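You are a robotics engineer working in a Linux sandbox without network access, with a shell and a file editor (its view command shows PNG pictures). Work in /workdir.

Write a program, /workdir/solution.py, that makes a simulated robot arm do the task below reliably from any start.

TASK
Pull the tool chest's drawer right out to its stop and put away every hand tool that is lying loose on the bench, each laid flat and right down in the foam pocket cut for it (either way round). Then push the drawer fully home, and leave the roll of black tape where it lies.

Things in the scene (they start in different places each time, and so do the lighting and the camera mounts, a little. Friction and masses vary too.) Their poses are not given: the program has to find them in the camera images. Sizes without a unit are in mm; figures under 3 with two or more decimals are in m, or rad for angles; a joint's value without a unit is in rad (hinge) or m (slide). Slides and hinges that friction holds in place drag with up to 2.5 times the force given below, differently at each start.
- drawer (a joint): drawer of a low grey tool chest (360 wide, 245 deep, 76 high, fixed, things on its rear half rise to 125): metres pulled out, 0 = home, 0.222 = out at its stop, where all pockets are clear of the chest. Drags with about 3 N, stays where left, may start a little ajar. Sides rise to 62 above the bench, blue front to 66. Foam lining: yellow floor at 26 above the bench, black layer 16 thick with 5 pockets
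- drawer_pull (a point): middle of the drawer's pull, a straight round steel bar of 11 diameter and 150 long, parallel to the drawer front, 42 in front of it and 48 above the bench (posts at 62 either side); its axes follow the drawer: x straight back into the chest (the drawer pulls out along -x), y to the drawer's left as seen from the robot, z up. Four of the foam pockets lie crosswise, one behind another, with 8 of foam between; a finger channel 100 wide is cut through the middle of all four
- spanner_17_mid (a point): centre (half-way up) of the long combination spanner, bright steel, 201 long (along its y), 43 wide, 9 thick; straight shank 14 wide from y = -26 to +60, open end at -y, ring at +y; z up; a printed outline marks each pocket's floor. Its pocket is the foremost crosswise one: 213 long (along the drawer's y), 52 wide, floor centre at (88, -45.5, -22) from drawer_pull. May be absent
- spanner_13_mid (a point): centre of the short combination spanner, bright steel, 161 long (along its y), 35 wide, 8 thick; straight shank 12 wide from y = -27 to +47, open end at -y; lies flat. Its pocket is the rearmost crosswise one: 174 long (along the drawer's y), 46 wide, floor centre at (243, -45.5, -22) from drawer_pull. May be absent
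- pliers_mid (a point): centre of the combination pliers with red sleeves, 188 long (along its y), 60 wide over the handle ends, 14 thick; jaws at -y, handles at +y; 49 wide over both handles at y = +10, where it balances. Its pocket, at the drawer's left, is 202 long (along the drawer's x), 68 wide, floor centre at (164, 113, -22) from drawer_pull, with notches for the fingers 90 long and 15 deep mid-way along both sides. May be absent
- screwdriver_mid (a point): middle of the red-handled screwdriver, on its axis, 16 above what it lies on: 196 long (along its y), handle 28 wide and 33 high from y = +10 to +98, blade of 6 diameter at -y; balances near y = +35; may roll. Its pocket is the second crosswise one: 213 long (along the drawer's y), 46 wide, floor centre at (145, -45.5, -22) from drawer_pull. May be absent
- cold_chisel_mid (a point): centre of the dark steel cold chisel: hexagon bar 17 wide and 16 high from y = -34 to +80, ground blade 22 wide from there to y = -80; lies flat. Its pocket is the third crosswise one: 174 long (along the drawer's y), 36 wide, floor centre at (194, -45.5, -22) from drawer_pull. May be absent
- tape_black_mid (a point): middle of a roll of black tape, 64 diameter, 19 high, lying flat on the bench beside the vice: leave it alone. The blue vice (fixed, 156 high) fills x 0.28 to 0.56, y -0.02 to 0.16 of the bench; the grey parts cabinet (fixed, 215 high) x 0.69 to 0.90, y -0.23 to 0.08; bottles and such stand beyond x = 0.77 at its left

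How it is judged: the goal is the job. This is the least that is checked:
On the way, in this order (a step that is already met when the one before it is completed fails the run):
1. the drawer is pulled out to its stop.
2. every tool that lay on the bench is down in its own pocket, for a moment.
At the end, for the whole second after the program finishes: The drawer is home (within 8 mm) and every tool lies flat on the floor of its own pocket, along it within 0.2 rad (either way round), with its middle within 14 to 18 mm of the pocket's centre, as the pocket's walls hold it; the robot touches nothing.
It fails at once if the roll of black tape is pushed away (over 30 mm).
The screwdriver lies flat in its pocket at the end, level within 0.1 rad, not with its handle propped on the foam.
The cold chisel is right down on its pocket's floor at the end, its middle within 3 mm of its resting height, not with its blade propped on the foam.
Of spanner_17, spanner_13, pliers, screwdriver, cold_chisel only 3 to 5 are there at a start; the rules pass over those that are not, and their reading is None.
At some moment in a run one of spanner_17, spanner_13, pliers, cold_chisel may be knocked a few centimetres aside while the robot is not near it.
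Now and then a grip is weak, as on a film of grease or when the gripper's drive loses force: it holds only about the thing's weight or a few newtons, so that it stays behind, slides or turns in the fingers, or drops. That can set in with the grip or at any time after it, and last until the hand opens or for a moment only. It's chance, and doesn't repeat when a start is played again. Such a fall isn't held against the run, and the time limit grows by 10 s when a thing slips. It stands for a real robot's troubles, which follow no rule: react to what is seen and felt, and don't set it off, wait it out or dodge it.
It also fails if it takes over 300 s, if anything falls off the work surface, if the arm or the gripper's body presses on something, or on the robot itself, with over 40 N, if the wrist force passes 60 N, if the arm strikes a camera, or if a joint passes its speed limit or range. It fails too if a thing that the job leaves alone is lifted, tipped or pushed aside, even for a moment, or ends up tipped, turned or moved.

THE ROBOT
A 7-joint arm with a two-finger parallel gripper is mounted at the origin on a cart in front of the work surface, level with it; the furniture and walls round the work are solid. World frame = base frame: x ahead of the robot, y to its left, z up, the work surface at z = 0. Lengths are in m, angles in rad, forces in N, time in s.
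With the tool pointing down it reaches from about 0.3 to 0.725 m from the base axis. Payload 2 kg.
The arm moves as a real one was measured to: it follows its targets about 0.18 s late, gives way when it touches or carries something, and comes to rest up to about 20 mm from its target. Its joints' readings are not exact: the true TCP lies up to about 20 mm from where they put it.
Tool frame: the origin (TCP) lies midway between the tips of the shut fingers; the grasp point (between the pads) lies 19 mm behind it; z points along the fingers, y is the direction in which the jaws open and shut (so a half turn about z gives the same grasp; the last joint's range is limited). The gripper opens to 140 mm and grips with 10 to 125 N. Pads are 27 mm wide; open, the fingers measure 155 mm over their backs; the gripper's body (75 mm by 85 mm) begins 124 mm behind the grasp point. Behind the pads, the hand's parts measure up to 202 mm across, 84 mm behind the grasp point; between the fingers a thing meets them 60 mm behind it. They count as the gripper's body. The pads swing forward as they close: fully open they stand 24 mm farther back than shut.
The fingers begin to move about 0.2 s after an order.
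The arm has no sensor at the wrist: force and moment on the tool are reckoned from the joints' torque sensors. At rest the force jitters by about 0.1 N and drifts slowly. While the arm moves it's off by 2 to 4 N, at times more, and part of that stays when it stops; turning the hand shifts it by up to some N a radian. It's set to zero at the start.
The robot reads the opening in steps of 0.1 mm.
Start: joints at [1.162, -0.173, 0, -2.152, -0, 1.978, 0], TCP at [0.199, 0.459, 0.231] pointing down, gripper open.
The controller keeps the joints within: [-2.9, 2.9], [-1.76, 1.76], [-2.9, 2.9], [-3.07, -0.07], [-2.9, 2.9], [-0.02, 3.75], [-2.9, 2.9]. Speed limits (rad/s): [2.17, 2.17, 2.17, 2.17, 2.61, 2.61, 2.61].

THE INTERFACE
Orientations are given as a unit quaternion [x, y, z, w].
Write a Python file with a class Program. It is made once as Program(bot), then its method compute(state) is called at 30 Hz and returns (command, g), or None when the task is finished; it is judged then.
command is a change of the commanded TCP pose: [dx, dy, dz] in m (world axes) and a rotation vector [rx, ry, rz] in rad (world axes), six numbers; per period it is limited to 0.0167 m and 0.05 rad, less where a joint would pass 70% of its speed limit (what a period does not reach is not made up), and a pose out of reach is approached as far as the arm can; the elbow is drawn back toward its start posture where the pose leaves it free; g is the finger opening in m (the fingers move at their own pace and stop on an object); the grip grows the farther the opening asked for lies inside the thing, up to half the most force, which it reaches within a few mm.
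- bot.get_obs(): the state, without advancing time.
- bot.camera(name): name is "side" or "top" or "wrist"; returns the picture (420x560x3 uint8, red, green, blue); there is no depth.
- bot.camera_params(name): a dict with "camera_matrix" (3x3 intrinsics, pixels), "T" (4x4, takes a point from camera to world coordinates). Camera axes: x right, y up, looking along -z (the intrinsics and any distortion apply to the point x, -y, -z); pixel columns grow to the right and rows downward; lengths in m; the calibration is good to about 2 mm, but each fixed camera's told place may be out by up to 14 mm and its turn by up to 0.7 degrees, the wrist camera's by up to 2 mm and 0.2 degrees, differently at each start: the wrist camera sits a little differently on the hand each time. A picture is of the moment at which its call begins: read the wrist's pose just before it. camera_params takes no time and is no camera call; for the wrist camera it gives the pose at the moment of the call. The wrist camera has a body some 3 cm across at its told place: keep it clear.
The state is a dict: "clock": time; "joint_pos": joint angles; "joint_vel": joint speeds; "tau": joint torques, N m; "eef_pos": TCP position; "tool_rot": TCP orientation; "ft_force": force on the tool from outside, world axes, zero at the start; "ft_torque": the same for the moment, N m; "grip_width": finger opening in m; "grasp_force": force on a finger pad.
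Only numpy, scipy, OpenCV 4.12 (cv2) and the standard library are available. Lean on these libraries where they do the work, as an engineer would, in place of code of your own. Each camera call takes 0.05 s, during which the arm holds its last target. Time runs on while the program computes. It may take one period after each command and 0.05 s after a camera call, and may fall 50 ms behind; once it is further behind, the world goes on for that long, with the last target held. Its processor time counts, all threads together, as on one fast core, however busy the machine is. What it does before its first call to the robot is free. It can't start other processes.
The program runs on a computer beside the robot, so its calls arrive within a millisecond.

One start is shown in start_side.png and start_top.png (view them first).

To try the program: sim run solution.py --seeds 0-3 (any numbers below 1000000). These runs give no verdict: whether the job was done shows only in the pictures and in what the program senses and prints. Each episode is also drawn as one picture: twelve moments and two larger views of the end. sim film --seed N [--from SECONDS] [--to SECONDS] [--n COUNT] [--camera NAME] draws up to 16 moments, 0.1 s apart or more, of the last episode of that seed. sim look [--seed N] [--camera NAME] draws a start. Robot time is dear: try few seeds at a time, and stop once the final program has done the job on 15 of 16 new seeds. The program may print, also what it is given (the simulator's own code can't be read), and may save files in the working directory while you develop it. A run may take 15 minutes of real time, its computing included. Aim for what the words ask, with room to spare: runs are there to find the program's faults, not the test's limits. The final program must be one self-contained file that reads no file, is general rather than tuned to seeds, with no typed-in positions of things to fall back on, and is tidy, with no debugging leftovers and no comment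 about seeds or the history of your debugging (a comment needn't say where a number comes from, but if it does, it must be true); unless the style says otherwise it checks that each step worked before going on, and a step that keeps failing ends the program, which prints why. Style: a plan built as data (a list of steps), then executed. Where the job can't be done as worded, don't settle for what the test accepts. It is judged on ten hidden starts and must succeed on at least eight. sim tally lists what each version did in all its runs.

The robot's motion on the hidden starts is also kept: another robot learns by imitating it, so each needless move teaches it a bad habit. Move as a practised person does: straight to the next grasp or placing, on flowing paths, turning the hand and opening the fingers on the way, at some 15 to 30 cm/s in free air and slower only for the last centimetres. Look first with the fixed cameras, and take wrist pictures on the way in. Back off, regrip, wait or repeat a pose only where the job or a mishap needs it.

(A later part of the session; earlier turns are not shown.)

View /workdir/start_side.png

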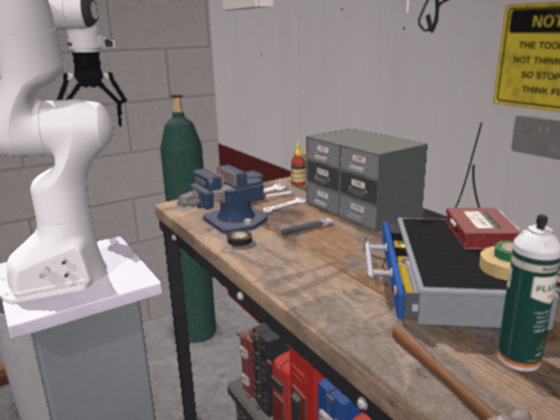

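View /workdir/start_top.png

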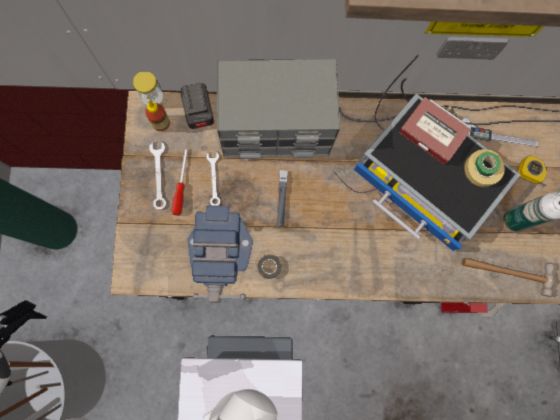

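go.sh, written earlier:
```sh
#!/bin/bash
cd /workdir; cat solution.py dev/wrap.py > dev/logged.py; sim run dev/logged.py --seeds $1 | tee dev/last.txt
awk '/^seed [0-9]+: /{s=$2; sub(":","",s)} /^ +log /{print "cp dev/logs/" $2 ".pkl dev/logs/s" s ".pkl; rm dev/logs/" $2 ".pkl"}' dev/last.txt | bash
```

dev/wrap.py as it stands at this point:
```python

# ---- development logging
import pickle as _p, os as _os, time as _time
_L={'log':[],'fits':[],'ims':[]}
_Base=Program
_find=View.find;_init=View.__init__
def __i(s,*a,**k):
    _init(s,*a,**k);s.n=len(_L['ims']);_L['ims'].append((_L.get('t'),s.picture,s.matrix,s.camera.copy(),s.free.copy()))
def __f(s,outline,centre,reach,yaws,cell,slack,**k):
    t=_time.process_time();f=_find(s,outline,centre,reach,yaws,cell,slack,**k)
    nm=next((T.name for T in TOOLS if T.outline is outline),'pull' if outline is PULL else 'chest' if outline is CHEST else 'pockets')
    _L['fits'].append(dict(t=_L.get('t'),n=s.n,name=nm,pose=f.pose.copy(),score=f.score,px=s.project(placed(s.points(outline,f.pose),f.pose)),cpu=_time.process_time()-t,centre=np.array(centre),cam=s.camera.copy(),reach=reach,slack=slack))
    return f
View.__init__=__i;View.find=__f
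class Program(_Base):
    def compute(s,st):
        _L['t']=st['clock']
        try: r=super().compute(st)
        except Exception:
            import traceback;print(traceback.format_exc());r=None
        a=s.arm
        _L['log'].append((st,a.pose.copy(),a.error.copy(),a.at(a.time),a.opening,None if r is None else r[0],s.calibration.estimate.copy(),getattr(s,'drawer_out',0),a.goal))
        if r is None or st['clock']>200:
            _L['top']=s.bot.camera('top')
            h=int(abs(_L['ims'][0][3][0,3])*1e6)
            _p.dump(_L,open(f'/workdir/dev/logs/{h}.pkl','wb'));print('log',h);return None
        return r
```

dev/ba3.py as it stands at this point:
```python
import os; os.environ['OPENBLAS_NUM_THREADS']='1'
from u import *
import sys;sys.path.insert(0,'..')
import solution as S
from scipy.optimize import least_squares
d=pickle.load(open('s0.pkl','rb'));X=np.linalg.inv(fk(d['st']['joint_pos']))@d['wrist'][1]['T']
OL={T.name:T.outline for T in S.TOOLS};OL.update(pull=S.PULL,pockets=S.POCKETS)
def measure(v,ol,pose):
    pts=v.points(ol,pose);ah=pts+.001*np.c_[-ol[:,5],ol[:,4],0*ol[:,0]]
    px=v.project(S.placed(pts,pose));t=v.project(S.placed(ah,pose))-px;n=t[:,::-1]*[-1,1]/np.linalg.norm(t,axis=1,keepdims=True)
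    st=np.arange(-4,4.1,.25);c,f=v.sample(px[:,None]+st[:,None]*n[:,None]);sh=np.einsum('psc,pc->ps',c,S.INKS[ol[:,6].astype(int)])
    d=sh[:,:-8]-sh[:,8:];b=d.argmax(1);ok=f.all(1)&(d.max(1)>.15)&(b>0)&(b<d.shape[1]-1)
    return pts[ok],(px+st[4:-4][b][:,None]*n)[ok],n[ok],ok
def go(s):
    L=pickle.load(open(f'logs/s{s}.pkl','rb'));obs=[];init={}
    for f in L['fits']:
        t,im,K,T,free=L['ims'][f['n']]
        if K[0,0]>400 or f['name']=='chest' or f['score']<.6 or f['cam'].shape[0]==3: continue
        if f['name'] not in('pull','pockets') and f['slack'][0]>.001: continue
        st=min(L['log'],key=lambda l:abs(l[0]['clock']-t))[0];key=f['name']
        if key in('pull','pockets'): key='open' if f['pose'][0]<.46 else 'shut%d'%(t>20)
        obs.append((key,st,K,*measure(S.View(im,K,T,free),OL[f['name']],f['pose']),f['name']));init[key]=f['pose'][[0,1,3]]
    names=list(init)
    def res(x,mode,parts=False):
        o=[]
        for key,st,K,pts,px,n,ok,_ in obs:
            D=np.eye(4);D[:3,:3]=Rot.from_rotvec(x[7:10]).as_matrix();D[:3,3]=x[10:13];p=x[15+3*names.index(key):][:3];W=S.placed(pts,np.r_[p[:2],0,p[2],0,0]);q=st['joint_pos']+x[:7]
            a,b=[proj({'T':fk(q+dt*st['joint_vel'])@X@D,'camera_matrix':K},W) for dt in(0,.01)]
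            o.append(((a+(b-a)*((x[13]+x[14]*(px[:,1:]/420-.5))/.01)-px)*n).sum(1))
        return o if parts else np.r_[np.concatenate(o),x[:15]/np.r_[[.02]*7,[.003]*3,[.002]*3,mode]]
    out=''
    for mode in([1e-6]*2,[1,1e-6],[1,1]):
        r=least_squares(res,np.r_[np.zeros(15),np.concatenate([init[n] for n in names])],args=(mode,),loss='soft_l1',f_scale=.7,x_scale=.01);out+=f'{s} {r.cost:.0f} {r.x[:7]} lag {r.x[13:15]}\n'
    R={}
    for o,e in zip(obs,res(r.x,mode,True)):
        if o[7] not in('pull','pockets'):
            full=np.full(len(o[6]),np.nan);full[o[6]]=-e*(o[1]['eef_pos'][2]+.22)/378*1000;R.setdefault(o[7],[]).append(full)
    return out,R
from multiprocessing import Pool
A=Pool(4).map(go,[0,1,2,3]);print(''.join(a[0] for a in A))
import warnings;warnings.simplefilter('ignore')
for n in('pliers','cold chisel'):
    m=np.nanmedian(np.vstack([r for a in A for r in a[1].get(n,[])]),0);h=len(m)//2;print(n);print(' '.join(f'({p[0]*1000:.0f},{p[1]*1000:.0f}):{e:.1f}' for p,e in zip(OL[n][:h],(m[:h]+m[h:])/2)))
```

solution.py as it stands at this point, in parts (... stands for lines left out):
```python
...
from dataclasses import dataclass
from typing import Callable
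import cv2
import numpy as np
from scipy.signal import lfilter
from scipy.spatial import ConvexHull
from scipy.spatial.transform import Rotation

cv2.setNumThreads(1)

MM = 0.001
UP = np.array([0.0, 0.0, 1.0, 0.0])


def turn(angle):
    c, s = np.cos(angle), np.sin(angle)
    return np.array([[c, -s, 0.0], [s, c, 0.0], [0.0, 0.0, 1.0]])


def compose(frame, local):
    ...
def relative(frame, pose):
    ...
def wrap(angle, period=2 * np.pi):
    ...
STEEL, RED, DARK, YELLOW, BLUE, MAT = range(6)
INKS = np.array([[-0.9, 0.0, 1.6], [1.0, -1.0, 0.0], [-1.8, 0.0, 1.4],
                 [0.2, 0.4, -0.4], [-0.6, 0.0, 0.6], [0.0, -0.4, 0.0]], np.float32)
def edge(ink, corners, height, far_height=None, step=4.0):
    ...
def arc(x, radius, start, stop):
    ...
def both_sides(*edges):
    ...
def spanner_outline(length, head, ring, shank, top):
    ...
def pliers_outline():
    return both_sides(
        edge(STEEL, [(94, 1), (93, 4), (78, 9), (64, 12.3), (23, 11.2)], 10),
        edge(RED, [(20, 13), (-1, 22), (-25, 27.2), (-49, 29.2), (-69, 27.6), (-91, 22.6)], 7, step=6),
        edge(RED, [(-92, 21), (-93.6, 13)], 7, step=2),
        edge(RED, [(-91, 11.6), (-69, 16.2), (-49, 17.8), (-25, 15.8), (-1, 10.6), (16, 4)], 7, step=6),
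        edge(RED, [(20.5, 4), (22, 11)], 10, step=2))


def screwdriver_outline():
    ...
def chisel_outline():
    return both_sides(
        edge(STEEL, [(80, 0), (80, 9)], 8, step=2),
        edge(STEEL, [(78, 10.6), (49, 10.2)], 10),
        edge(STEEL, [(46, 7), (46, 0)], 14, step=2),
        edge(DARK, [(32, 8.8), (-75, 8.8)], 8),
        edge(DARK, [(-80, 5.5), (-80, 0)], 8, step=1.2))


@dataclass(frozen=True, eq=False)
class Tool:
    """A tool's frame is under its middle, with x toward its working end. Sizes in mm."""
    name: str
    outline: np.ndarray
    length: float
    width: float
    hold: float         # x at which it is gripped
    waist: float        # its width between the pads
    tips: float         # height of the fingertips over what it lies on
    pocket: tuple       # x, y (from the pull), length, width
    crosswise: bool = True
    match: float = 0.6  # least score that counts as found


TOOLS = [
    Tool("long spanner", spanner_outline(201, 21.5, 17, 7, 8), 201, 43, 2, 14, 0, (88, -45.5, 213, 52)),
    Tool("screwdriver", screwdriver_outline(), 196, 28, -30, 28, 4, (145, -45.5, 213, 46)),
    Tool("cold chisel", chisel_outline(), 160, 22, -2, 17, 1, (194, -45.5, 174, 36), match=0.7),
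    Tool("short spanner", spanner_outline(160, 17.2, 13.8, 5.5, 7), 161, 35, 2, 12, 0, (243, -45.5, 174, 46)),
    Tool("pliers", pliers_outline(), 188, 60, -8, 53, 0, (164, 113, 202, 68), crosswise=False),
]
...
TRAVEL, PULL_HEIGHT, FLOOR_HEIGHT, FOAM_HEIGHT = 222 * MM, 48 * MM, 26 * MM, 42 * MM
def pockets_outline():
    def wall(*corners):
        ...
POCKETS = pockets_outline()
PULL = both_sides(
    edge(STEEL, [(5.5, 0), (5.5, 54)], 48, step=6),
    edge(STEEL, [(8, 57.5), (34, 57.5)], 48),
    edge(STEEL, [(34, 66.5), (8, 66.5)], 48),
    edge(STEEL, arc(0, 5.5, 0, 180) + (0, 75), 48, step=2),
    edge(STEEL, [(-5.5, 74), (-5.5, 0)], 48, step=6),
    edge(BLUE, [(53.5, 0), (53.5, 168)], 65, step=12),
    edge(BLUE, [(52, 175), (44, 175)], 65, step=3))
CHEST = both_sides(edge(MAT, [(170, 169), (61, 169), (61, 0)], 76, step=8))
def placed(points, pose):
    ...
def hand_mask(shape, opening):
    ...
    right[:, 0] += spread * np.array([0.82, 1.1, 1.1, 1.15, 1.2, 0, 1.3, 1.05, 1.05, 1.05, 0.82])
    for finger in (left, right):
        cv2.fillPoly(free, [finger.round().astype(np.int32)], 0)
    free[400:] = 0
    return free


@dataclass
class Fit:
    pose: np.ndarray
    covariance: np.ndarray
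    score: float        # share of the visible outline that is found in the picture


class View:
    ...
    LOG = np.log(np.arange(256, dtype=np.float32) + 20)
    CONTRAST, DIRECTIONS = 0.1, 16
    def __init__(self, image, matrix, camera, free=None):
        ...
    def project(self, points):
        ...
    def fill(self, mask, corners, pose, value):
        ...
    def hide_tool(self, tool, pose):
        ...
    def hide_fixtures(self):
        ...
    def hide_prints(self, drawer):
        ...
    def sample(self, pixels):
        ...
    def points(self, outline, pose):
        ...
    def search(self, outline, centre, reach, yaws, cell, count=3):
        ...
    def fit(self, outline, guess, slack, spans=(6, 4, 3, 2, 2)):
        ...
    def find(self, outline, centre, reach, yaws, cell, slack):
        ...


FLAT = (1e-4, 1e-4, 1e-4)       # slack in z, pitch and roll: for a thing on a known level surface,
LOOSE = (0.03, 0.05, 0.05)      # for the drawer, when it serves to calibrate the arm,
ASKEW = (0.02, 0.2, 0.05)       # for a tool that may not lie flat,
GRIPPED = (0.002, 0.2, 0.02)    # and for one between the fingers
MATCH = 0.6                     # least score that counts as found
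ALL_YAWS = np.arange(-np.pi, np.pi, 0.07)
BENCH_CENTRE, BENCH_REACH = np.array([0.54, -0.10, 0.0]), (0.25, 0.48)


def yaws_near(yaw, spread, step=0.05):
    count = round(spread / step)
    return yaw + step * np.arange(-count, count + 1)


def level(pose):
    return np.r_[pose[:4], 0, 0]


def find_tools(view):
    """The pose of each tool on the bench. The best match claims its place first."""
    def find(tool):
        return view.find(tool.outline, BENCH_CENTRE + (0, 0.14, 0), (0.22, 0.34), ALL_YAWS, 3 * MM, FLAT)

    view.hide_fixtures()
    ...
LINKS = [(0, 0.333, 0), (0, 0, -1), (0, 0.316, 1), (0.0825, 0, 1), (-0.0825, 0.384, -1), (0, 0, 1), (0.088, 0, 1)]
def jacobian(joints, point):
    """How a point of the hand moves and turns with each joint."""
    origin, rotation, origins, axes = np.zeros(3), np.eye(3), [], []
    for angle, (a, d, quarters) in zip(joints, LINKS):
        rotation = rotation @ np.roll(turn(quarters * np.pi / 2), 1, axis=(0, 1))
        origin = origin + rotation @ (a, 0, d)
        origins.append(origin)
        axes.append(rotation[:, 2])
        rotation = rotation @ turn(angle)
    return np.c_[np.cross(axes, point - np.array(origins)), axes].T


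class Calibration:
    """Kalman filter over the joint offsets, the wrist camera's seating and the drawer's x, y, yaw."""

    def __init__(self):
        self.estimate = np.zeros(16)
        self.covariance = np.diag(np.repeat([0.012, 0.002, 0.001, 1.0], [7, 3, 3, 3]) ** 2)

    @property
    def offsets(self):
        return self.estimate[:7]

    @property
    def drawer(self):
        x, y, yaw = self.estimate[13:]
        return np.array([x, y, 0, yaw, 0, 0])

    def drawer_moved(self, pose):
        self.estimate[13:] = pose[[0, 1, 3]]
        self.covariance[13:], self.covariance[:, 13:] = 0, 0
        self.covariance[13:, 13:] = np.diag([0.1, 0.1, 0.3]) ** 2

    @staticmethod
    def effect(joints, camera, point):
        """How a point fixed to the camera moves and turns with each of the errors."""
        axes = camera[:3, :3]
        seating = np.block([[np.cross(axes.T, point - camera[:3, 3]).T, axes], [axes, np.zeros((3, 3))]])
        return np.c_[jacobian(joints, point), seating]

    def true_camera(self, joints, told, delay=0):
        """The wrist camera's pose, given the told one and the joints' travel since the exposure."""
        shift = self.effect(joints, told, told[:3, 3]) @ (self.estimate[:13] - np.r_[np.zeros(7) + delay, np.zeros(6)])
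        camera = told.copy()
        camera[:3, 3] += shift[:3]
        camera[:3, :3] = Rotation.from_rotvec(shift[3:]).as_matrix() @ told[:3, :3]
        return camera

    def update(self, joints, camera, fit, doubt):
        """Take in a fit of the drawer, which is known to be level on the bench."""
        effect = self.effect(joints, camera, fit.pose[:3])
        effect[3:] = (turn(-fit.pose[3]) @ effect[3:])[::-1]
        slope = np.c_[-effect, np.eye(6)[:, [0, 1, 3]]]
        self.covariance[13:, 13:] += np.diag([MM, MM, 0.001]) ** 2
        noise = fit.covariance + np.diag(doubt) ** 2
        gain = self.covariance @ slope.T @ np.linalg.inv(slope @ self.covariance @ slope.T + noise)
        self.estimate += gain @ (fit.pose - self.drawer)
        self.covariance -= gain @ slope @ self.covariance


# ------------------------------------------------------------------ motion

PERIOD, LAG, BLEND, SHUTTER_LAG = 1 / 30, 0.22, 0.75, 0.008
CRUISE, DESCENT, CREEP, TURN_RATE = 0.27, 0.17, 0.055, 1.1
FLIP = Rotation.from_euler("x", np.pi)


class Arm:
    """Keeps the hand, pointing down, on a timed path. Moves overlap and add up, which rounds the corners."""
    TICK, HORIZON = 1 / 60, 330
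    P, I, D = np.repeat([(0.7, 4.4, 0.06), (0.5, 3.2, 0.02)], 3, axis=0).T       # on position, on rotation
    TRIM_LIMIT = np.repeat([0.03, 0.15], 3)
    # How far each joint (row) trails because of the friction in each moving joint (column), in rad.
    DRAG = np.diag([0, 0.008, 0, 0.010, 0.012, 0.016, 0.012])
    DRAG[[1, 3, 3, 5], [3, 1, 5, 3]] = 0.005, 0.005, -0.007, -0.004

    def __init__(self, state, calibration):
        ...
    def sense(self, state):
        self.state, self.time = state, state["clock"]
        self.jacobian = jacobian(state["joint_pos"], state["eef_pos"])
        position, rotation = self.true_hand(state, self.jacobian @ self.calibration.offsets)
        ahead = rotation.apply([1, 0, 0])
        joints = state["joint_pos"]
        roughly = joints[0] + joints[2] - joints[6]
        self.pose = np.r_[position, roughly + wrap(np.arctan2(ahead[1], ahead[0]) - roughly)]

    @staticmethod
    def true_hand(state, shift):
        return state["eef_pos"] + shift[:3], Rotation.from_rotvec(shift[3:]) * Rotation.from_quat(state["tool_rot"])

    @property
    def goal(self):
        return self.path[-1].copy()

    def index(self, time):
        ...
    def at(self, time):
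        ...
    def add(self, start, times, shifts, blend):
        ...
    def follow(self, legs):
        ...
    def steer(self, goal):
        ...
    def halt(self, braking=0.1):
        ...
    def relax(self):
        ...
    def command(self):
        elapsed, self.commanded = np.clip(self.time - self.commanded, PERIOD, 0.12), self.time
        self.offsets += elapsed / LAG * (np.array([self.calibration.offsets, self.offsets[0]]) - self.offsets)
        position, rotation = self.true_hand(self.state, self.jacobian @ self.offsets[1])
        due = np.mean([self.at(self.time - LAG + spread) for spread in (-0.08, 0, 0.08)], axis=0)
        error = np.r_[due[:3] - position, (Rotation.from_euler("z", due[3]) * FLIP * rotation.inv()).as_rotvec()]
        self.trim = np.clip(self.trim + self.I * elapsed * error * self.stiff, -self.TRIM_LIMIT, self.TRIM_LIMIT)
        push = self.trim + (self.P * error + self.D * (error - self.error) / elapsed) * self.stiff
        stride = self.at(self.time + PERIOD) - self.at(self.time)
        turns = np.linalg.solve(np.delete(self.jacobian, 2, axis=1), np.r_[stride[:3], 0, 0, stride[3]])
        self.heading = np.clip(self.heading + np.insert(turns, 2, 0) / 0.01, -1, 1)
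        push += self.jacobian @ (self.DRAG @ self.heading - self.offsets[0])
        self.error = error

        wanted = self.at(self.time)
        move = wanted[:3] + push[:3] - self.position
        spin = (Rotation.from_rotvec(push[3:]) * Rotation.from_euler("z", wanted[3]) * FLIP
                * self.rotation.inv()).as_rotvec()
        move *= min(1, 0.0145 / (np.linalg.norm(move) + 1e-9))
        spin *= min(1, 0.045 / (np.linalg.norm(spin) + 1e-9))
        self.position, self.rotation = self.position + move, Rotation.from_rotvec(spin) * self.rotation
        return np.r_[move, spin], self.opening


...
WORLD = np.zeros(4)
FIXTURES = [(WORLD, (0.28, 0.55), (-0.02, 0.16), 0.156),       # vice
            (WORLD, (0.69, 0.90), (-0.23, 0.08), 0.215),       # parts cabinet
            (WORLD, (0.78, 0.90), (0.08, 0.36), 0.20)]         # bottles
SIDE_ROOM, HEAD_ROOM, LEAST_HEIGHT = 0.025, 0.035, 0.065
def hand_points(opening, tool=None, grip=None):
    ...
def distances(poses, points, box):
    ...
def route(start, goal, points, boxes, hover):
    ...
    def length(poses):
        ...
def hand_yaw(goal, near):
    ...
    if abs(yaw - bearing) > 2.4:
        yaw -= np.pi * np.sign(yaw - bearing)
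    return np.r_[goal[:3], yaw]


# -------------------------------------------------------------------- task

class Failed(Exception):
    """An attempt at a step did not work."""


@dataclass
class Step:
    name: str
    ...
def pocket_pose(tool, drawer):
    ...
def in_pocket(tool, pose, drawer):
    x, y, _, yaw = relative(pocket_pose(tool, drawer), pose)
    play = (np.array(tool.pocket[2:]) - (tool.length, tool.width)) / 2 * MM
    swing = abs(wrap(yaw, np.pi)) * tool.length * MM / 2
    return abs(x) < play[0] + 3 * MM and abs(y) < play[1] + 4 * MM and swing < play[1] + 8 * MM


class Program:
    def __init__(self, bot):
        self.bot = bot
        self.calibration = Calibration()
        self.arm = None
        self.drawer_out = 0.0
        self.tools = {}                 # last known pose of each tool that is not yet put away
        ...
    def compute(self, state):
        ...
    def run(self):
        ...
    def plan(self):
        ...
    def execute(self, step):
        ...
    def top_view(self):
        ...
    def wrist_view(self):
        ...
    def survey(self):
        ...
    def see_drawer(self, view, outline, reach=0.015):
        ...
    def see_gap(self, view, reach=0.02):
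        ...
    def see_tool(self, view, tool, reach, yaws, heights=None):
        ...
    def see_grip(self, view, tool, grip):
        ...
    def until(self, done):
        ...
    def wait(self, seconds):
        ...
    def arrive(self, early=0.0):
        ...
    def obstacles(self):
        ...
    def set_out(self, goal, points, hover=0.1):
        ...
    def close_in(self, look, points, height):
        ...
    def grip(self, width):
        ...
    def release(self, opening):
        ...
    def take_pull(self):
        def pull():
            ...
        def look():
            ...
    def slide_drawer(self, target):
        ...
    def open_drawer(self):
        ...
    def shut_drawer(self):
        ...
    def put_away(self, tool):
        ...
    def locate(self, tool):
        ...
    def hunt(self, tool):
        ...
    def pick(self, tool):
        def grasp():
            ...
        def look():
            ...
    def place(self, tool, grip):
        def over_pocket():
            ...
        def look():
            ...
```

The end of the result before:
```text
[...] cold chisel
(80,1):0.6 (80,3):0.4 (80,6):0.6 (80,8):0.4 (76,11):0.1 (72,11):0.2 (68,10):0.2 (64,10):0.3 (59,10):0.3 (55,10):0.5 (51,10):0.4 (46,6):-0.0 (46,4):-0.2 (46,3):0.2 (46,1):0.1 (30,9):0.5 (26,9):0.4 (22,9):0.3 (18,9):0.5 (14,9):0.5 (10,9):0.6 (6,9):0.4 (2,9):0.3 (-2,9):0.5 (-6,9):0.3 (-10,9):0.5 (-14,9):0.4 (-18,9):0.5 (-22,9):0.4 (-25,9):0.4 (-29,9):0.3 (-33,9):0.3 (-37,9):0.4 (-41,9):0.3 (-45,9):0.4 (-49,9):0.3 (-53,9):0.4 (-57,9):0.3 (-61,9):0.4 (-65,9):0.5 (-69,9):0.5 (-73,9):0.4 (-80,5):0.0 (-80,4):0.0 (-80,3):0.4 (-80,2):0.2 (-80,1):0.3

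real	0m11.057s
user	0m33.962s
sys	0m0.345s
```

```bash
cd /workdir; python3 - <<'E'
s=open('solution.py').read()
def rep(a,b):
    global s
    assert s.count(a)==1,(a,s.count(a)); s=s.replace(a,b)
rep("[(94, 1), (93, 4), (78, 9), (64, 12.3), (23, 11.2)]","[(94.2, 1), (93.2, 4.8), (78, 9.4), (64, 12.5), (23, 11.2)]")
rep("[(20, 13), (-1, 22), (-25, 27.2), (-49, 29.2), (-69, 27.6), (-91, 22.6)]","[(20, 14.9), (-1, 23), (-25, 28), (-49, 30.3), (-69, 28.8), (-91, 23.7)]")
rep("[(-92, 21), (-93.6, 13)]","[(-93.8, 21), (-92.4, 13)]")
rep("(32, 8.8), (-75, 8.8)","(32, 9.2), (-75, 9.2)")
rep("188, 60, -8, 53, 0,","188, 60, -3, 52, 0,")
a=s.index("class Calibration:");b=s.index("# ------------------------------------------------------------------ motion")
s=s[:a]+'''class Calibration:
    """Kalman filter over what is wrong with the wrist camera's told pose, and over the drawer's x, y, yaw.

    The errors are the 7 joint offsets, the camera's turn and shift on the hand, and the picture's delay.
    """
    ERRORS = 14

    def __init__(self):
        self.estimate = np.zeros(self.ERRORS + 3)
        self.covariance = np.diag(np.repeat([0.012, 0.002, 0.001, 0.004, 1.0], [7, 3, 3, 1, 3]) ** 2)

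    @property
    def offsets(self):
        return self.estimate[:7]

    @property
    def drawer(self):
        x, y, yaw = self.estimate[-3:]
        return np.array([x, y, 0, yaw, 0, 0])

    def drawer_moved(self, pose):
        self.estimate[-3:] = pose[[0, 1, 3]]
        self.covariance[-3:], self.covariance[:, -3:] = 0, 0
        self.covariance[-3:, -3:] = np.diag([0.1, 0.1, 0.3]) ** 2

    @staticmethod
    def effect(state, camera, point):
        """How a point fixed to the camera moves and turns with each of the errors."""
        joints, axes = jacobian(state["joint_pos"], point), camera[:3, :3]
        seating = np.block([[np.cross(axes.T, point - camera[:3, 3]).T, axes], [axes, np.zeros((3, 3))]])
        return np.c_[joints, seating, -joints @ state["joint_vel"]]

    def true_camera(self, state, told, errors=slice(0, ERRORS)):
        shift = self.effect(state, told, told[:3, 3])[:, errors] @ self.estimate[errors]
        camera = told.copy()
        camera[:3, 3] += shift[:3]
        camera[:3, :3] = Rotation.from_rotvec(shift[3:]).as_matrix() @ told[:3, :3]
        return camera

    def camera_in_hand(self, state, told):
        """The wrist camera's pose from the fingertips, with z up along the fingers."""
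        camera = self.true_camera(state, told, errors=slice(7, 13))
        camera[:3, 3] -= state["eef_pos"]
        camera[:3] = (Rotation.from_quat(state["tool_rot"]) * FLIP).inv().as_matrix() @ camera[:3]
        return camera

    def update(self, state, camera, fit, doubt):
        """Take in a fit of the drawer, which is known to be level on the bench."""
        effect = self.effect(state, camera, fit.pose[:3])
        effect[3:] = (turn(-fit.pose[3]) @ effect[3:])[::-1]
        slope = np.c_[-effect, np.eye(6)[:, [0, 1, 3]]]
        self.covariance[-3:, -3:] += np.diag([MM, MM, 0.001]) ** 2
        noise = fit.covariance + np.diag(doubt) ** 2
        gain = self.covariance @ slope.T @ np.linalg.inv(slope @ self.covariance @ slope.T + noise)
        self.estimate += gain @ (fit.pose - self.drawer)
        self.covariance -= gain @ slope @ self.covariance


'''+s[b:]
rep("PERIOD, LAG, BLEND, SHUTTER_LAG = 1 / 30, 0.22, 0.75, 0.008\nCRUISE, DESCENT, CREEP, TURN_RATE = 0.27, 0.17, 0.055, 1.1\nFLIP = Rotation.from_euler(\"x\", np.pi)\n",
'''PERIOD, LAG, BLEND = 1 / 30, 0.22, 0.75         # s: of a command, of the arm behind it, of a change of speed
CRUISE, DESCENT, CREEP, TURN_RATE = 0.26, 0.17, 0.055, 1.1
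''')
rep("UP = np.array([0.0, 0.0, 1.0, 0.0])\n","UP = np.array([0.0, 0.0, 1.0, 0.0])\nFLIP = Rotation.from_euler(\"x\", np.pi)      # from upright to the tool frame of a hand that points down\n")
a=s.index("class Program:")
s=s[:a]+'''class WristView(View):
    """A wrist picture that remembers the arm's state at that moment."""

    def __init__(self, bot, calibration):
        self.state, parameters, image = bot.get_obs(), bot.camera_params("wrist"), bot.camera("wrist")
        self.told = np.array(parameters["T"])
        super().__init__(image, np.array(parameters["camera_matrix"]), calibration.true_camera(self.state, self.told),
                         hand_mask(image.shape[:2], self.state["grip_width"]))


class Program:
    def __init__(self, bot):
        self.bot = bot
        self.calibration = Calibration()
        self.arm = None
        self.drawer_out = 0.0
        self.tools = {}                 # last known pose of each tool that is not yet put away
        self.tried = set()              # tools that the hand has set out for
        self.handled = set()            # tools that it has touched: they may lie anywhere and anyhow
        self.top_error = np.zeros(6)    # from the top camera's coordinates to the wrist camera's
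        self.held = None                # the opening on the tool that is being carried
        self.script = self.run()

    def compute(self, state):
        if self.arm is None:
            self.arm = Arm(state, self.calibration)
        self.arm.sense(state)
        try:
            next(self.script)
        except StopIteration:
            return None
        return self.arm.command()

    def run(self):
        try:
            self.survey()
            yield from self.execute(self.plan())
        except Failed as failure:
            print(f"stopped: {failure}")
        else:
            print("done: the tools are put away and the drawer is home")

    def plan(self):
        nearest_first = sorted(self.tools, key=lambda tool: self.tools[tool][1])
        return [Step("open the drawer", self.open_drawer),
                *(Step(f"put away the {tool.name}", self.put_away, (tool,), attempts=6) for tool in nearest_first),
                Step("shut the drawer", self.shut_drawer)]

    def execute(self, steps):
        while steps:
            step = steps[0]
            try:
                yield from step.action(*step.arguments)
                steps.pop(0)
            except Failed as failure:
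                print(f"{self.arm.time:.1f} s, {step.name}: {failure}")
                self.held, self.arm.stiff[:] = None, 1
                step.attempts -= 1
                if not step.attempts:
                    raise Failed(f"could not {step.name}: {failure}") from failure
                if isinstance(failure, Crowded):
                    steps.insert(-1, steps.pop(0))

    # Looking

    def top_view(self):
        parameters, image = self.bot.camera_params("top"), self.bot.camera("top")
        self.arm.sense(self.bot.get_obs())
        camera = np.array(parameters["T"])
        camera[:3, 3] += self.top_error[:3]
        return View(image, np.array(parameters["camera_matrix"]), camera)

    def wrist_view(self):
        view = WristView(self.bot, self.calibration)
        self.arm.sense(self.bot.get_obs())
        return view

    def survey(self):
        view = self.top_view()
        pull = view.find(PULL, np.array([0.55, -0.4, 0]), 0.2, yaws_near(-0.6, 0.8), 3 * MM, FLAT)
        self.calibration.drawer_moved(pull.pose)
        if pull.score < MATCH or not self.see_gap(view, reach=0.08):
            raise Failed("the tool chest is not to be seen")
        view.fill(view.free, [(-10, -190, 60), (400, -190, 60), (400, 190, 60), (-10, 190, 60)], pull.pose, 0)
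        self.tools = find_tools(view)
        if not self.tools:
            raise Failed("no tool is to be seen on the bench")
        self.arm.sense(self.bot.get_obs())

    def see_drawer(self, view, outline, reach):
        """Find the drawer near where it is believed to be, and calibrate the arm by it."""
        drawer = self.calibration.drawer
        fit = view.find(outline, drawer, reach, yaws_near(drawer[3], min(reach, 0.06), 0.02), 3 * MM, LOOSE)
        if fit.score < MATCH:
            return False
        doubt = (0.5, 0.5, 1.5, 2, 6, 6) if outline is POCKETS else (1, 1, 3.5, 3, 20, 40)     # mm and mrad
        self.calibration.update(view.state, view.camera, fit, np.array(doubt) * MM)
        return True

    def see_pockets(self, view):
        """Like see_drawer, for the open drawer, which a mishap may have pushed in."""
        before = self.calibration.drawer
        if not self.see_drawer(view, POCKETS, 0.012):
            fit = view.find(POCKETS, before, 0.08, [before[3]], 3 * MM, FLAT)
            if fit.score > MATCH + 0.1:
                self.calibration.drawer_moved(fit.pose)
                self.drawer_out -= relative(before, fit.pose)[0]

    def see_gap(self, view, reach=0.02):
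        """Measure how far the drawer is out, from the edge of the chest's top."""
        drawer = self.calibration.drawer
        fit = view.find(CHEST, compose(drawer, np.array([self.drawer_out, 0, 0, 0])), reach, [drawer[3]], 3 * MM, FLAT)
        if fit.score >= MATCH:
            self.drawer_out = relative(drawer, fit.pose)[0]
        return fit.score >= MATCH

    def see_tool(self, view, tool, reach, swing, heights=None):
        """Update the tool's pose if it is found within `reach` and `swing` of the last one."""
        known, slack = self.tools[tool], FLAT
        if tool in self.handled:
            view.hide_prints(self.calibration.drawer)
            slack = ASKEW
        fit = max((view.find(tool.outline, np.r_[known[:2], height], reach, yaws_near(known[3], swing), 2.5 * MM, slack)
                   for height in heights or [known[2]]), key=lambda fit: fit.score)
        if fit.score >= tool.match:
            self.tools[tool] = fit.pose
        return fit.score >= tool.match

    def see_grip(self, view, tool, grip):
        """The tool's pose in the hand; the last one if it is not found."""
        view.hide_prints(self.calibration.drawer)
        view.camera = self.calibration.camera_in_hand(view.state, view.told)
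        fit = view.find(tool.outline, grip, (0.045, 0.004), yaws_near(grip[3], 0.05), 2 * MM, GRIPPED)
        return np.r_[fit.pose[:2], grip[2], fit.pose[3:]] if fit.score >= MATCH - 0.1 else grip

    # Moving

    def until(self, done):
        """Let time pass, watching the grip and the force on the hand."""
        arm, pressed = self.arm, 0
        while not done():
            yield
            if self.held and arm.state["grip_width"] < 0.35 * self.held:
                arm.halt()
                raise Failed("it slipped out of the fingers")
            pressed = pressed + 1 if np.linalg.norm(arm.state["ft_force"]) > 22 and arm.stiff.all() else 0
            if pressed > 2:
                arm.relax()
                arm.follow([(arm.goal + 0.01 * UP, DESCENT)])
                raise Failed("the hand ran into something")

    def wait(self, seconds):
        end = self.arm.time + seconds
        yield from self.until(lambda: self.arm.time >= end)

    def arrive(self, early=0.0, unless=lambda: False):
        yield from self.until(lambda: self.arm.time >= self.arm.end - early or unless())

    def obstacles(self):
        drawer, front = self.calibration.drawer, 0.054 + self.drawer_out
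        return FIXTURES + [(drawer, (0.042, front), (-0.175, 0.175), 0.066),
                           (drawer, (front, front + 0.245), (-0.18, 0.18), 0.076),
                           (drawer, (front + 0.12, front + 0.245), (-0.18, 0.18), 0.125)]

    def set_out(self, goal, points, hover=0.1):
        """Start for the goal over the obstacles, to come straight down on it."""
        start = self.arm.goal
        if (np.abs(start - goal)[[0, 1, 3]] < (0.008, 0.008, 0.08)).all():
            legs = [(np.r_[goal[:2], max(start[2], goal[2] + 0.028), goal[3]], DESCENT)]
        else:
            legs = route(start, goal, points, self.obstacles(), hover)
        self.arm.follow(legs + [(goal + 0.028 * UP, DESCENT), (goal, CREEP)])

    def close_in(self, look, points, height):
        """Go on to the goal, and correct it by `look` on nearing it and at `height` above it."""
        arm, seen = self.arm, False
        yield from self.arrive(unless=lambda: np.linalg.norm((arm.pose - arm.goal)[[0, 1, 3]] * (1, 1, 0.15)) < 0.05)
        for above in (np.inf, height):
            yield from self.arrive(unless=lambda: arm.pose[2] - arm.goal[2] < above)
            goal = look()
            if goal is None and not seen:
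                arm.halt()
                yield from self.wait(0.5)
                goal = look()
                if goal is None:
                    raise Failed("it is not where it was thought to be")
                self.set_out(hand_yaw(goal, arm.goal[3]), points, hover=0.07)
            elif goal is not None:
                goal = hand_yaw(goal, arm.goal[3])
                if (np.abs(goal - arm.goal) < np.array([0.035, 0.035, 0.03, 0.2]) / (1 + 2 * seen)).all():
                    arm.steer(goal)
                else:
                    arm.halt()
                    self.set_out(goal, points, hover=0.07)
            seen = True
            yield from self.wait(0.25)
        yield from self.arrive(early=0.1)
        arm.stiff[2] = 0

    def grip(self, width):
        """Shut the fingers and tell whether they hold something of that width."""
        arm = self.arm
        arm.opening = 0.0
        yield from self.wait(0.25)
        arm.stiff[:] = 0
        end = arm.time + 0.35
        yield from self.until(lambda: arm.state["grasp_force"] > 20 or arm.time > end)
        yield
        return 0.35 * width < arm.state["grip_width"] < width + 0.008

    def release(self, opening, rise=0.065):
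        """Open the fingers and start upward; returns as the hand comes free."""
        self.held, self.arm.opening = None, opening
        yield from self.wait(0.2)
        self.arm.follow([(self.arm.goal + rise * UP, DESCENT)])
        self.arm.stiff[:] = 1
        yield from self.wait(0.22)

    # The drawer

    def take_pull(self):
        def pull():
            return compose(self.calibration.drawer, np.array([0, 0, PULL_HEIGHT - 0.015, np.pi / 2]))

        def look():
            view = self.wrist_view()
            if not self.see_drawer(view, PULL, 0.05):
                return None
            self.see_gap(view)
            return pull()

        self.arm.opening = PULL_OPENING
        points = hand_points(PULL_OPENING)
        self.set_out(hand_yaw(pull(), self.arm.goal[3]), points, hover=0.11)
        yield from self.close_in(look, points, 0.07)
        if not (yield from self.grip(0.011)):
            yield from self.release(PULL_OPENING)
            raise Failed("the fingers missed the pull")

    def slide_drawer(self, target):
        """Move the drawer by its pull until it is felt to stop, and see that it is `target` out."""
        arm = self.arm
        yield from self.take_pull()
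        drawer, out, start = self.calibration.drawer, self.drawer_out, arm.pose
        along = np.r_[turn(drawer[3])[:, 0], 0] * (-1 if target else 1)
        distance = abs(out - target)
        arm.follow([(arm.goal + distance * along, DESCENT), (arm.goal + (distance + 0.06) * along, CREEP)])
        arm.stiff[3:5] = 1
        trail, stopped = [], False
        while not stopped and arm.time < arm.end:
            yield
            trail.append((arm.pose - start) @ along)
            stopped = len(trail) > 25 and trail[-1] - trail[-6] < MM and arm.state["ft_force"] @ along[:3] < -10
        arm.relax()
        self.calibration.drawer_moved(drawer + np.r_[trail[-1] * along, 0, 0])
        yield from self.release(PULL_OPENING)
        view = self.wrist_view()
        if not self.see_drawer(view, PULL, 0.04):
            yield from self.arrive()
            view = self.wrist_view()
            if not self.see_drawer(view, PULL, 0.2):
                raise Failed("the pull is not to be seen")
        self.drawer_out = out - relative(drawer, self.calibration.drawer)[0]
        tolerance = 0.003 if self.see_gap(view) else 0.012
        if not stopped or abs(self.drawer_out - target) > tolerance:
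            raise Failed(f"the drawer is {self.drawer_out / MM:.0f} mm out and has not come to its stop")
        self.drawer_out = target

    def open_drawer(self):
        expected = compose(self.calibration.drawer, np.array([self.drawer_out - TRAVEL, 0, 0, 0]))
        yield from self.slide_drawer(TRAVEL)
        shift = np.r_[self.calibration.drawer[:2] - expected[:2], np.zeros(4)]
        self.top_error += shift
        for pose in self.tools.values():
            pose += shift

    def shut_drawer(self):
        yield from self.slide_drawer(0.0)
        yield from self.arrive(early=-LAG)

    # The tools

    def put_away(self, tool):
        if tool in self.tried:
            yield from self.hunt(tool)
        else:
            self.check_from_above(tool)
        self.tried.add(tool)
        if self.drawer_out < TRAVEL - 0.012:
            yield from self.slide_drawer(TRAVEL)
        grip = yield from self.pick(tool)
        yield from self.place(tool, grip)
        del self.tools[tool]

    def check_from_above(self, tool):
        """The tool may have been knocked since it was last seen."""
        view = self.top_view()
        view.hide_fixtures()
        for other, pose in self.tools.items():
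            if other is not tool:
                view.hide_tool(other, pose)
        self.see_tool(view, tool, 0.11, 0.9)

    def hunt(self, tool):
        """Find a tool that has got away: from here, from above where it was lost, then with the arm aside."""
        arm, lost = self.arm, self.tools[tool]
        arm.opening = max(arm.opening, (tool.waist + FINGER_ROOM) * MM)
        yield from self.wait(0.4)
        above = np.r_[lost[:2] * min(1, 0.6 / np.linalg.norm(lost[:2])), 0.24, 0]
        aside = np.array([0.4, -0.4 if lost[1] > -0.15 else 0.2, 0.2, 0])
        for vantage in (None, above, aside):
            if vantage is not None:
                arm.follow(route(arm.goal, vantage, hand_points(arm.opening), self.obstacles(), 0))
                yield from self.arrive()
            view = self.top_view() if vantage is aside else self.wrist_view()
            if self.see_tool(view, tool, 0.03, 0.3) or self.see_tool(view, tool, 0.2, np.pi, heights=(0, 0.035, 0.13)):
                arm.sense(self.bot.get_obs())
                return
        raise Failed("it is nowhere to be seen")

    def pick(self, tool):
        """Take the tool; returns its pose in the hand."""
        def grasp():
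            pose = self.tools[tool]
            x, y, z = placed(np.array([tool.hold, 0, tool.tips]) * MM, pose)
            return np.array([x, y, max(z, 0), pose[3]])

        def look():
            view = self.wrist_view()
            return grasp() if self.see_tool(view, tool, 0.03, 0.15) or self.see_tool(view, tool, 0.12, 0.9) else None

        arm, opening = self.arm, (tool.waist + FINGER_ROOM) * MM
        points = hand_points(opening)
        self.set_out(hand_yaw(grasp(), np.arctan2(*grasp()[1::-1])), points)
        if arm.opening < opening:
            yield from self.arrive(unless=lambda: arm.pose[2] > 0.055)
        arm.opening = opening
        if len(self.tried) == 1 and not self.handled:       # the first chance to calibrate on the pockets
            yield from self.arrive(unless=lambda: arm.pose[2] > 0.092)
            self.see_pockets(self.wrist_view())
        yield from self.close_in(look, points, 0.07)
        self.handled.add(tool)
        if not (yield from self.grip(tool.waist * MM)):
            blocked = arm.pose[2] > arm.goal[2] + 0.004 or arm.state["grip_width"] > tool.waist * MM
            yield from self.release(opening, rise=0.04)
            raise Crowded("something is in the way of the fingers") if blocked else Failed("the fingers missed it")
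        self.held = arm.state["grip_width"]
        x, _, z, yaw = relative(arm.pose, self.tools[tool])
        return np.array([x, 0, z, np.pi * round(yaw / np.pi), self.tools[tool][4], 0])

    def place(self, tool, grip):
        def over_pocket():
            pocket = pocket_pose(tool, self.calibration.drawer)
            pocket[3] = yaw + grip[3] + wrap(pocket[3] - yaw - grip[3], np.pi)
            return compose(pocket, relative(grip, WORLD))

        def look():
            nonlocal grip
            view = self.wrist_view()
            self.see_pockets(view)
            grip = self.see_grip(view, tool, grip)
            return over_pocket()

        arm = self.arm
        yaw = hand_yaw(pocket_pose(tool, self.calibration.drawer), arm.goal[3])[3]
        points = hand_points(self.held, tool, grip)
        arm.stiff[:] = 1
        self.set_out(over_pocket(), points, hover=0.09)
        try:
            yield from self.close_in(look, points, 0.06)
        finally:
            under_hand = compose(arm.pose, grip)
            x, y = relative(self.calibration.drawer, under_hand)[:2]
            self.tools[tool] = np.r_[under_hand[:2], FLOOR_HEIGHT * (x > 0.04 and abs(y) < 0.175), under_hand[3], 0, 0]
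        yield from self.release((tool.waist + 12) * MM)
        if not self.see_tool(self.wrist_view(), tool, 0.02, 0.15):
            yield from self.hunt(tool)
        if not in_pocket(tool, self.tools[tool], self.calibration.drawer):
            raise Failed("it is not down in its pocket")
'''
rep('''@dataclass
class Step:''','''class Crowded(Failed):
    """A tool cannot be gripped for now; the others go first."""


@dataclass
class Step:''')
rep('''class Failed(Exception):''','''PULL_OPENING = 0.036
FINGER_ROOM = 17        # mm by which the fingers open wider than the tool


class Failed(Exception):''')
rep('''def yaws_near(yaw, spread, step=0.05):''','''def yaws_near(yaw, spread, step=0.06):''')
rep('''def level(pose):
    return np.r_[pose[:4], 0, 0]


''','')
rep("ALL_YAWS = np.arange(-np.pi, np.pi, 0.07)\nBENCH_CENTRE, BENCH_REACH = np.array([0.54, -0.10, 0.0]), (0.25, 0.48)\n","")
rep("BENCH_CENTRE + (0, 0.14, 0), (0.22, 0.34), ALL_YAWS, 3 * MM, FLAT)","np.array([0.54, 0.04, 0]), (0.22, 0.34), yaws_near(0, np.pi, 0.07), 3 * MM, FLAT)")
rep("self.true_hand(state, self.jacobian @ self.calibration.offsets)","self.true_hand(self.calibration.offsets)")
rep("self.true_hand(self.state, self.jacobian @ self.offsets[1])","self.true_hand(self.offsets[1])")
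rep('''    @staticmethod
    def true_hand(state, shift):
        return state["eef_pos"] + shift[:3], Rotation.from_rotvec(shift[3:]) * Rotation.from_quat(state["tool_rot"])''','''    def true_hand(self, offsets):
        shift, told = self.jacobian @ offsets, Rotation.from_quat(self.state["tool_rot"])
        return self.state["eef_pos"] + shift[:3], Rotation.from_rotvec(shift[3:]) * told''')
open('solution.py','w').write(s)
E
sed -i "s/s.n=len(_L\['ims'\])/s.n=len(_L['ims'])/" dev/wrap.py; sed -i "s/f\['cam'\].shape\[0\]==3/abs(f['cam'][0,3])<.2/" dev/ba3.py
time dev/go.sh 4-7
```

```text
seed 4: ran (44.3 s, 0.53 s of it while the program computed)
  peaks (forces smoothed over 0.04 s; joint_speed as a share of its limit): {'wrist_N': 31.37, 'joint_speed': 0.56}
  printed:
    12.8 s, put away the long spanner: it slipped out of the fingers
    41.8 s, shut the drawer: the hand ran into something
    42.0 s, shut the drawer: the hand ran into something
    43.0 s, shut the drawer: the hand ran into something
    stopped: could not shut the drawer: the hand ran into something
    log 292650
seed 5: ran (35.02 s, 1.9 s of it while the program computed)
  peaks (forces smoothed over 0.04 s; joint_speed as a share of its limit): {'wrist_N': 28.38, 'joint_speed': 0.73}
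  printed:
    11.8 s, put away the cold chisel: it is not where it was thought to be
    14.7 s, put away the cold chisel: it is not where it was thought to be
    14.8 s, put away the cold chisel: the hand ran into something
    14.9 s, put away the cold chisel: the hand ran into something
    24.4 s, put away the cold chisel: it is not where it was thought to be
    33.6 s, put away the cold chisel: it is not where it was thought to be
    stopped: could not put away the cold chisel: it is not where it was thought to be
    log 269583
seed 6: ran (59.03 s, 0.46 s of it while the program computed)
  peaks (forces smoothed over 0.04 s; joint_speed as a share of its limit): {'wrist_N': 16.81, 'joint_speed': 0.52}
  printed:
    32.1 s, put away the cold chisel: it slipped out of the fingers
    done: the tools are put away and the drawer is home
    log 273825
seed 7: ran (29.8 s, 1.18 s of it while the program computed)
  peaks (forces smoothed over 0.04 s; joint_speed as a share of its limit): {'wrist_N': 46.43, 'joint_speed': 0.75}
  printed:
    17.8 s, put away the cold chisel: it is not where it was thought to be
    28.1 s, put away the cold chisel: the hand ran into something
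    28.1 s, put away the cold chisel: the hand ran into something
    28.2 s, put away the cold chisel: the hand ran into something
    28.4 s, put away the cold chisel: the hand ran into something
    28.4 s, put away the cold chisel: the hand ran into something
    stopped: could not put away the cold chisel: the hand ran into something
    log 288128
seed 4 drawn, picture: /workdir/pics/film_13_4.png
seed 5 drawn, picture: /workdir/pics/film_13_5.png
seed 6 drawn, picture: /workdir/pics/film_13_6.png
seed 7 drawn, picture: /workdir/pics/film_13_7.png
4 run

real	2m48.805s
user	0m0.059s
sys	0m0.088s
```

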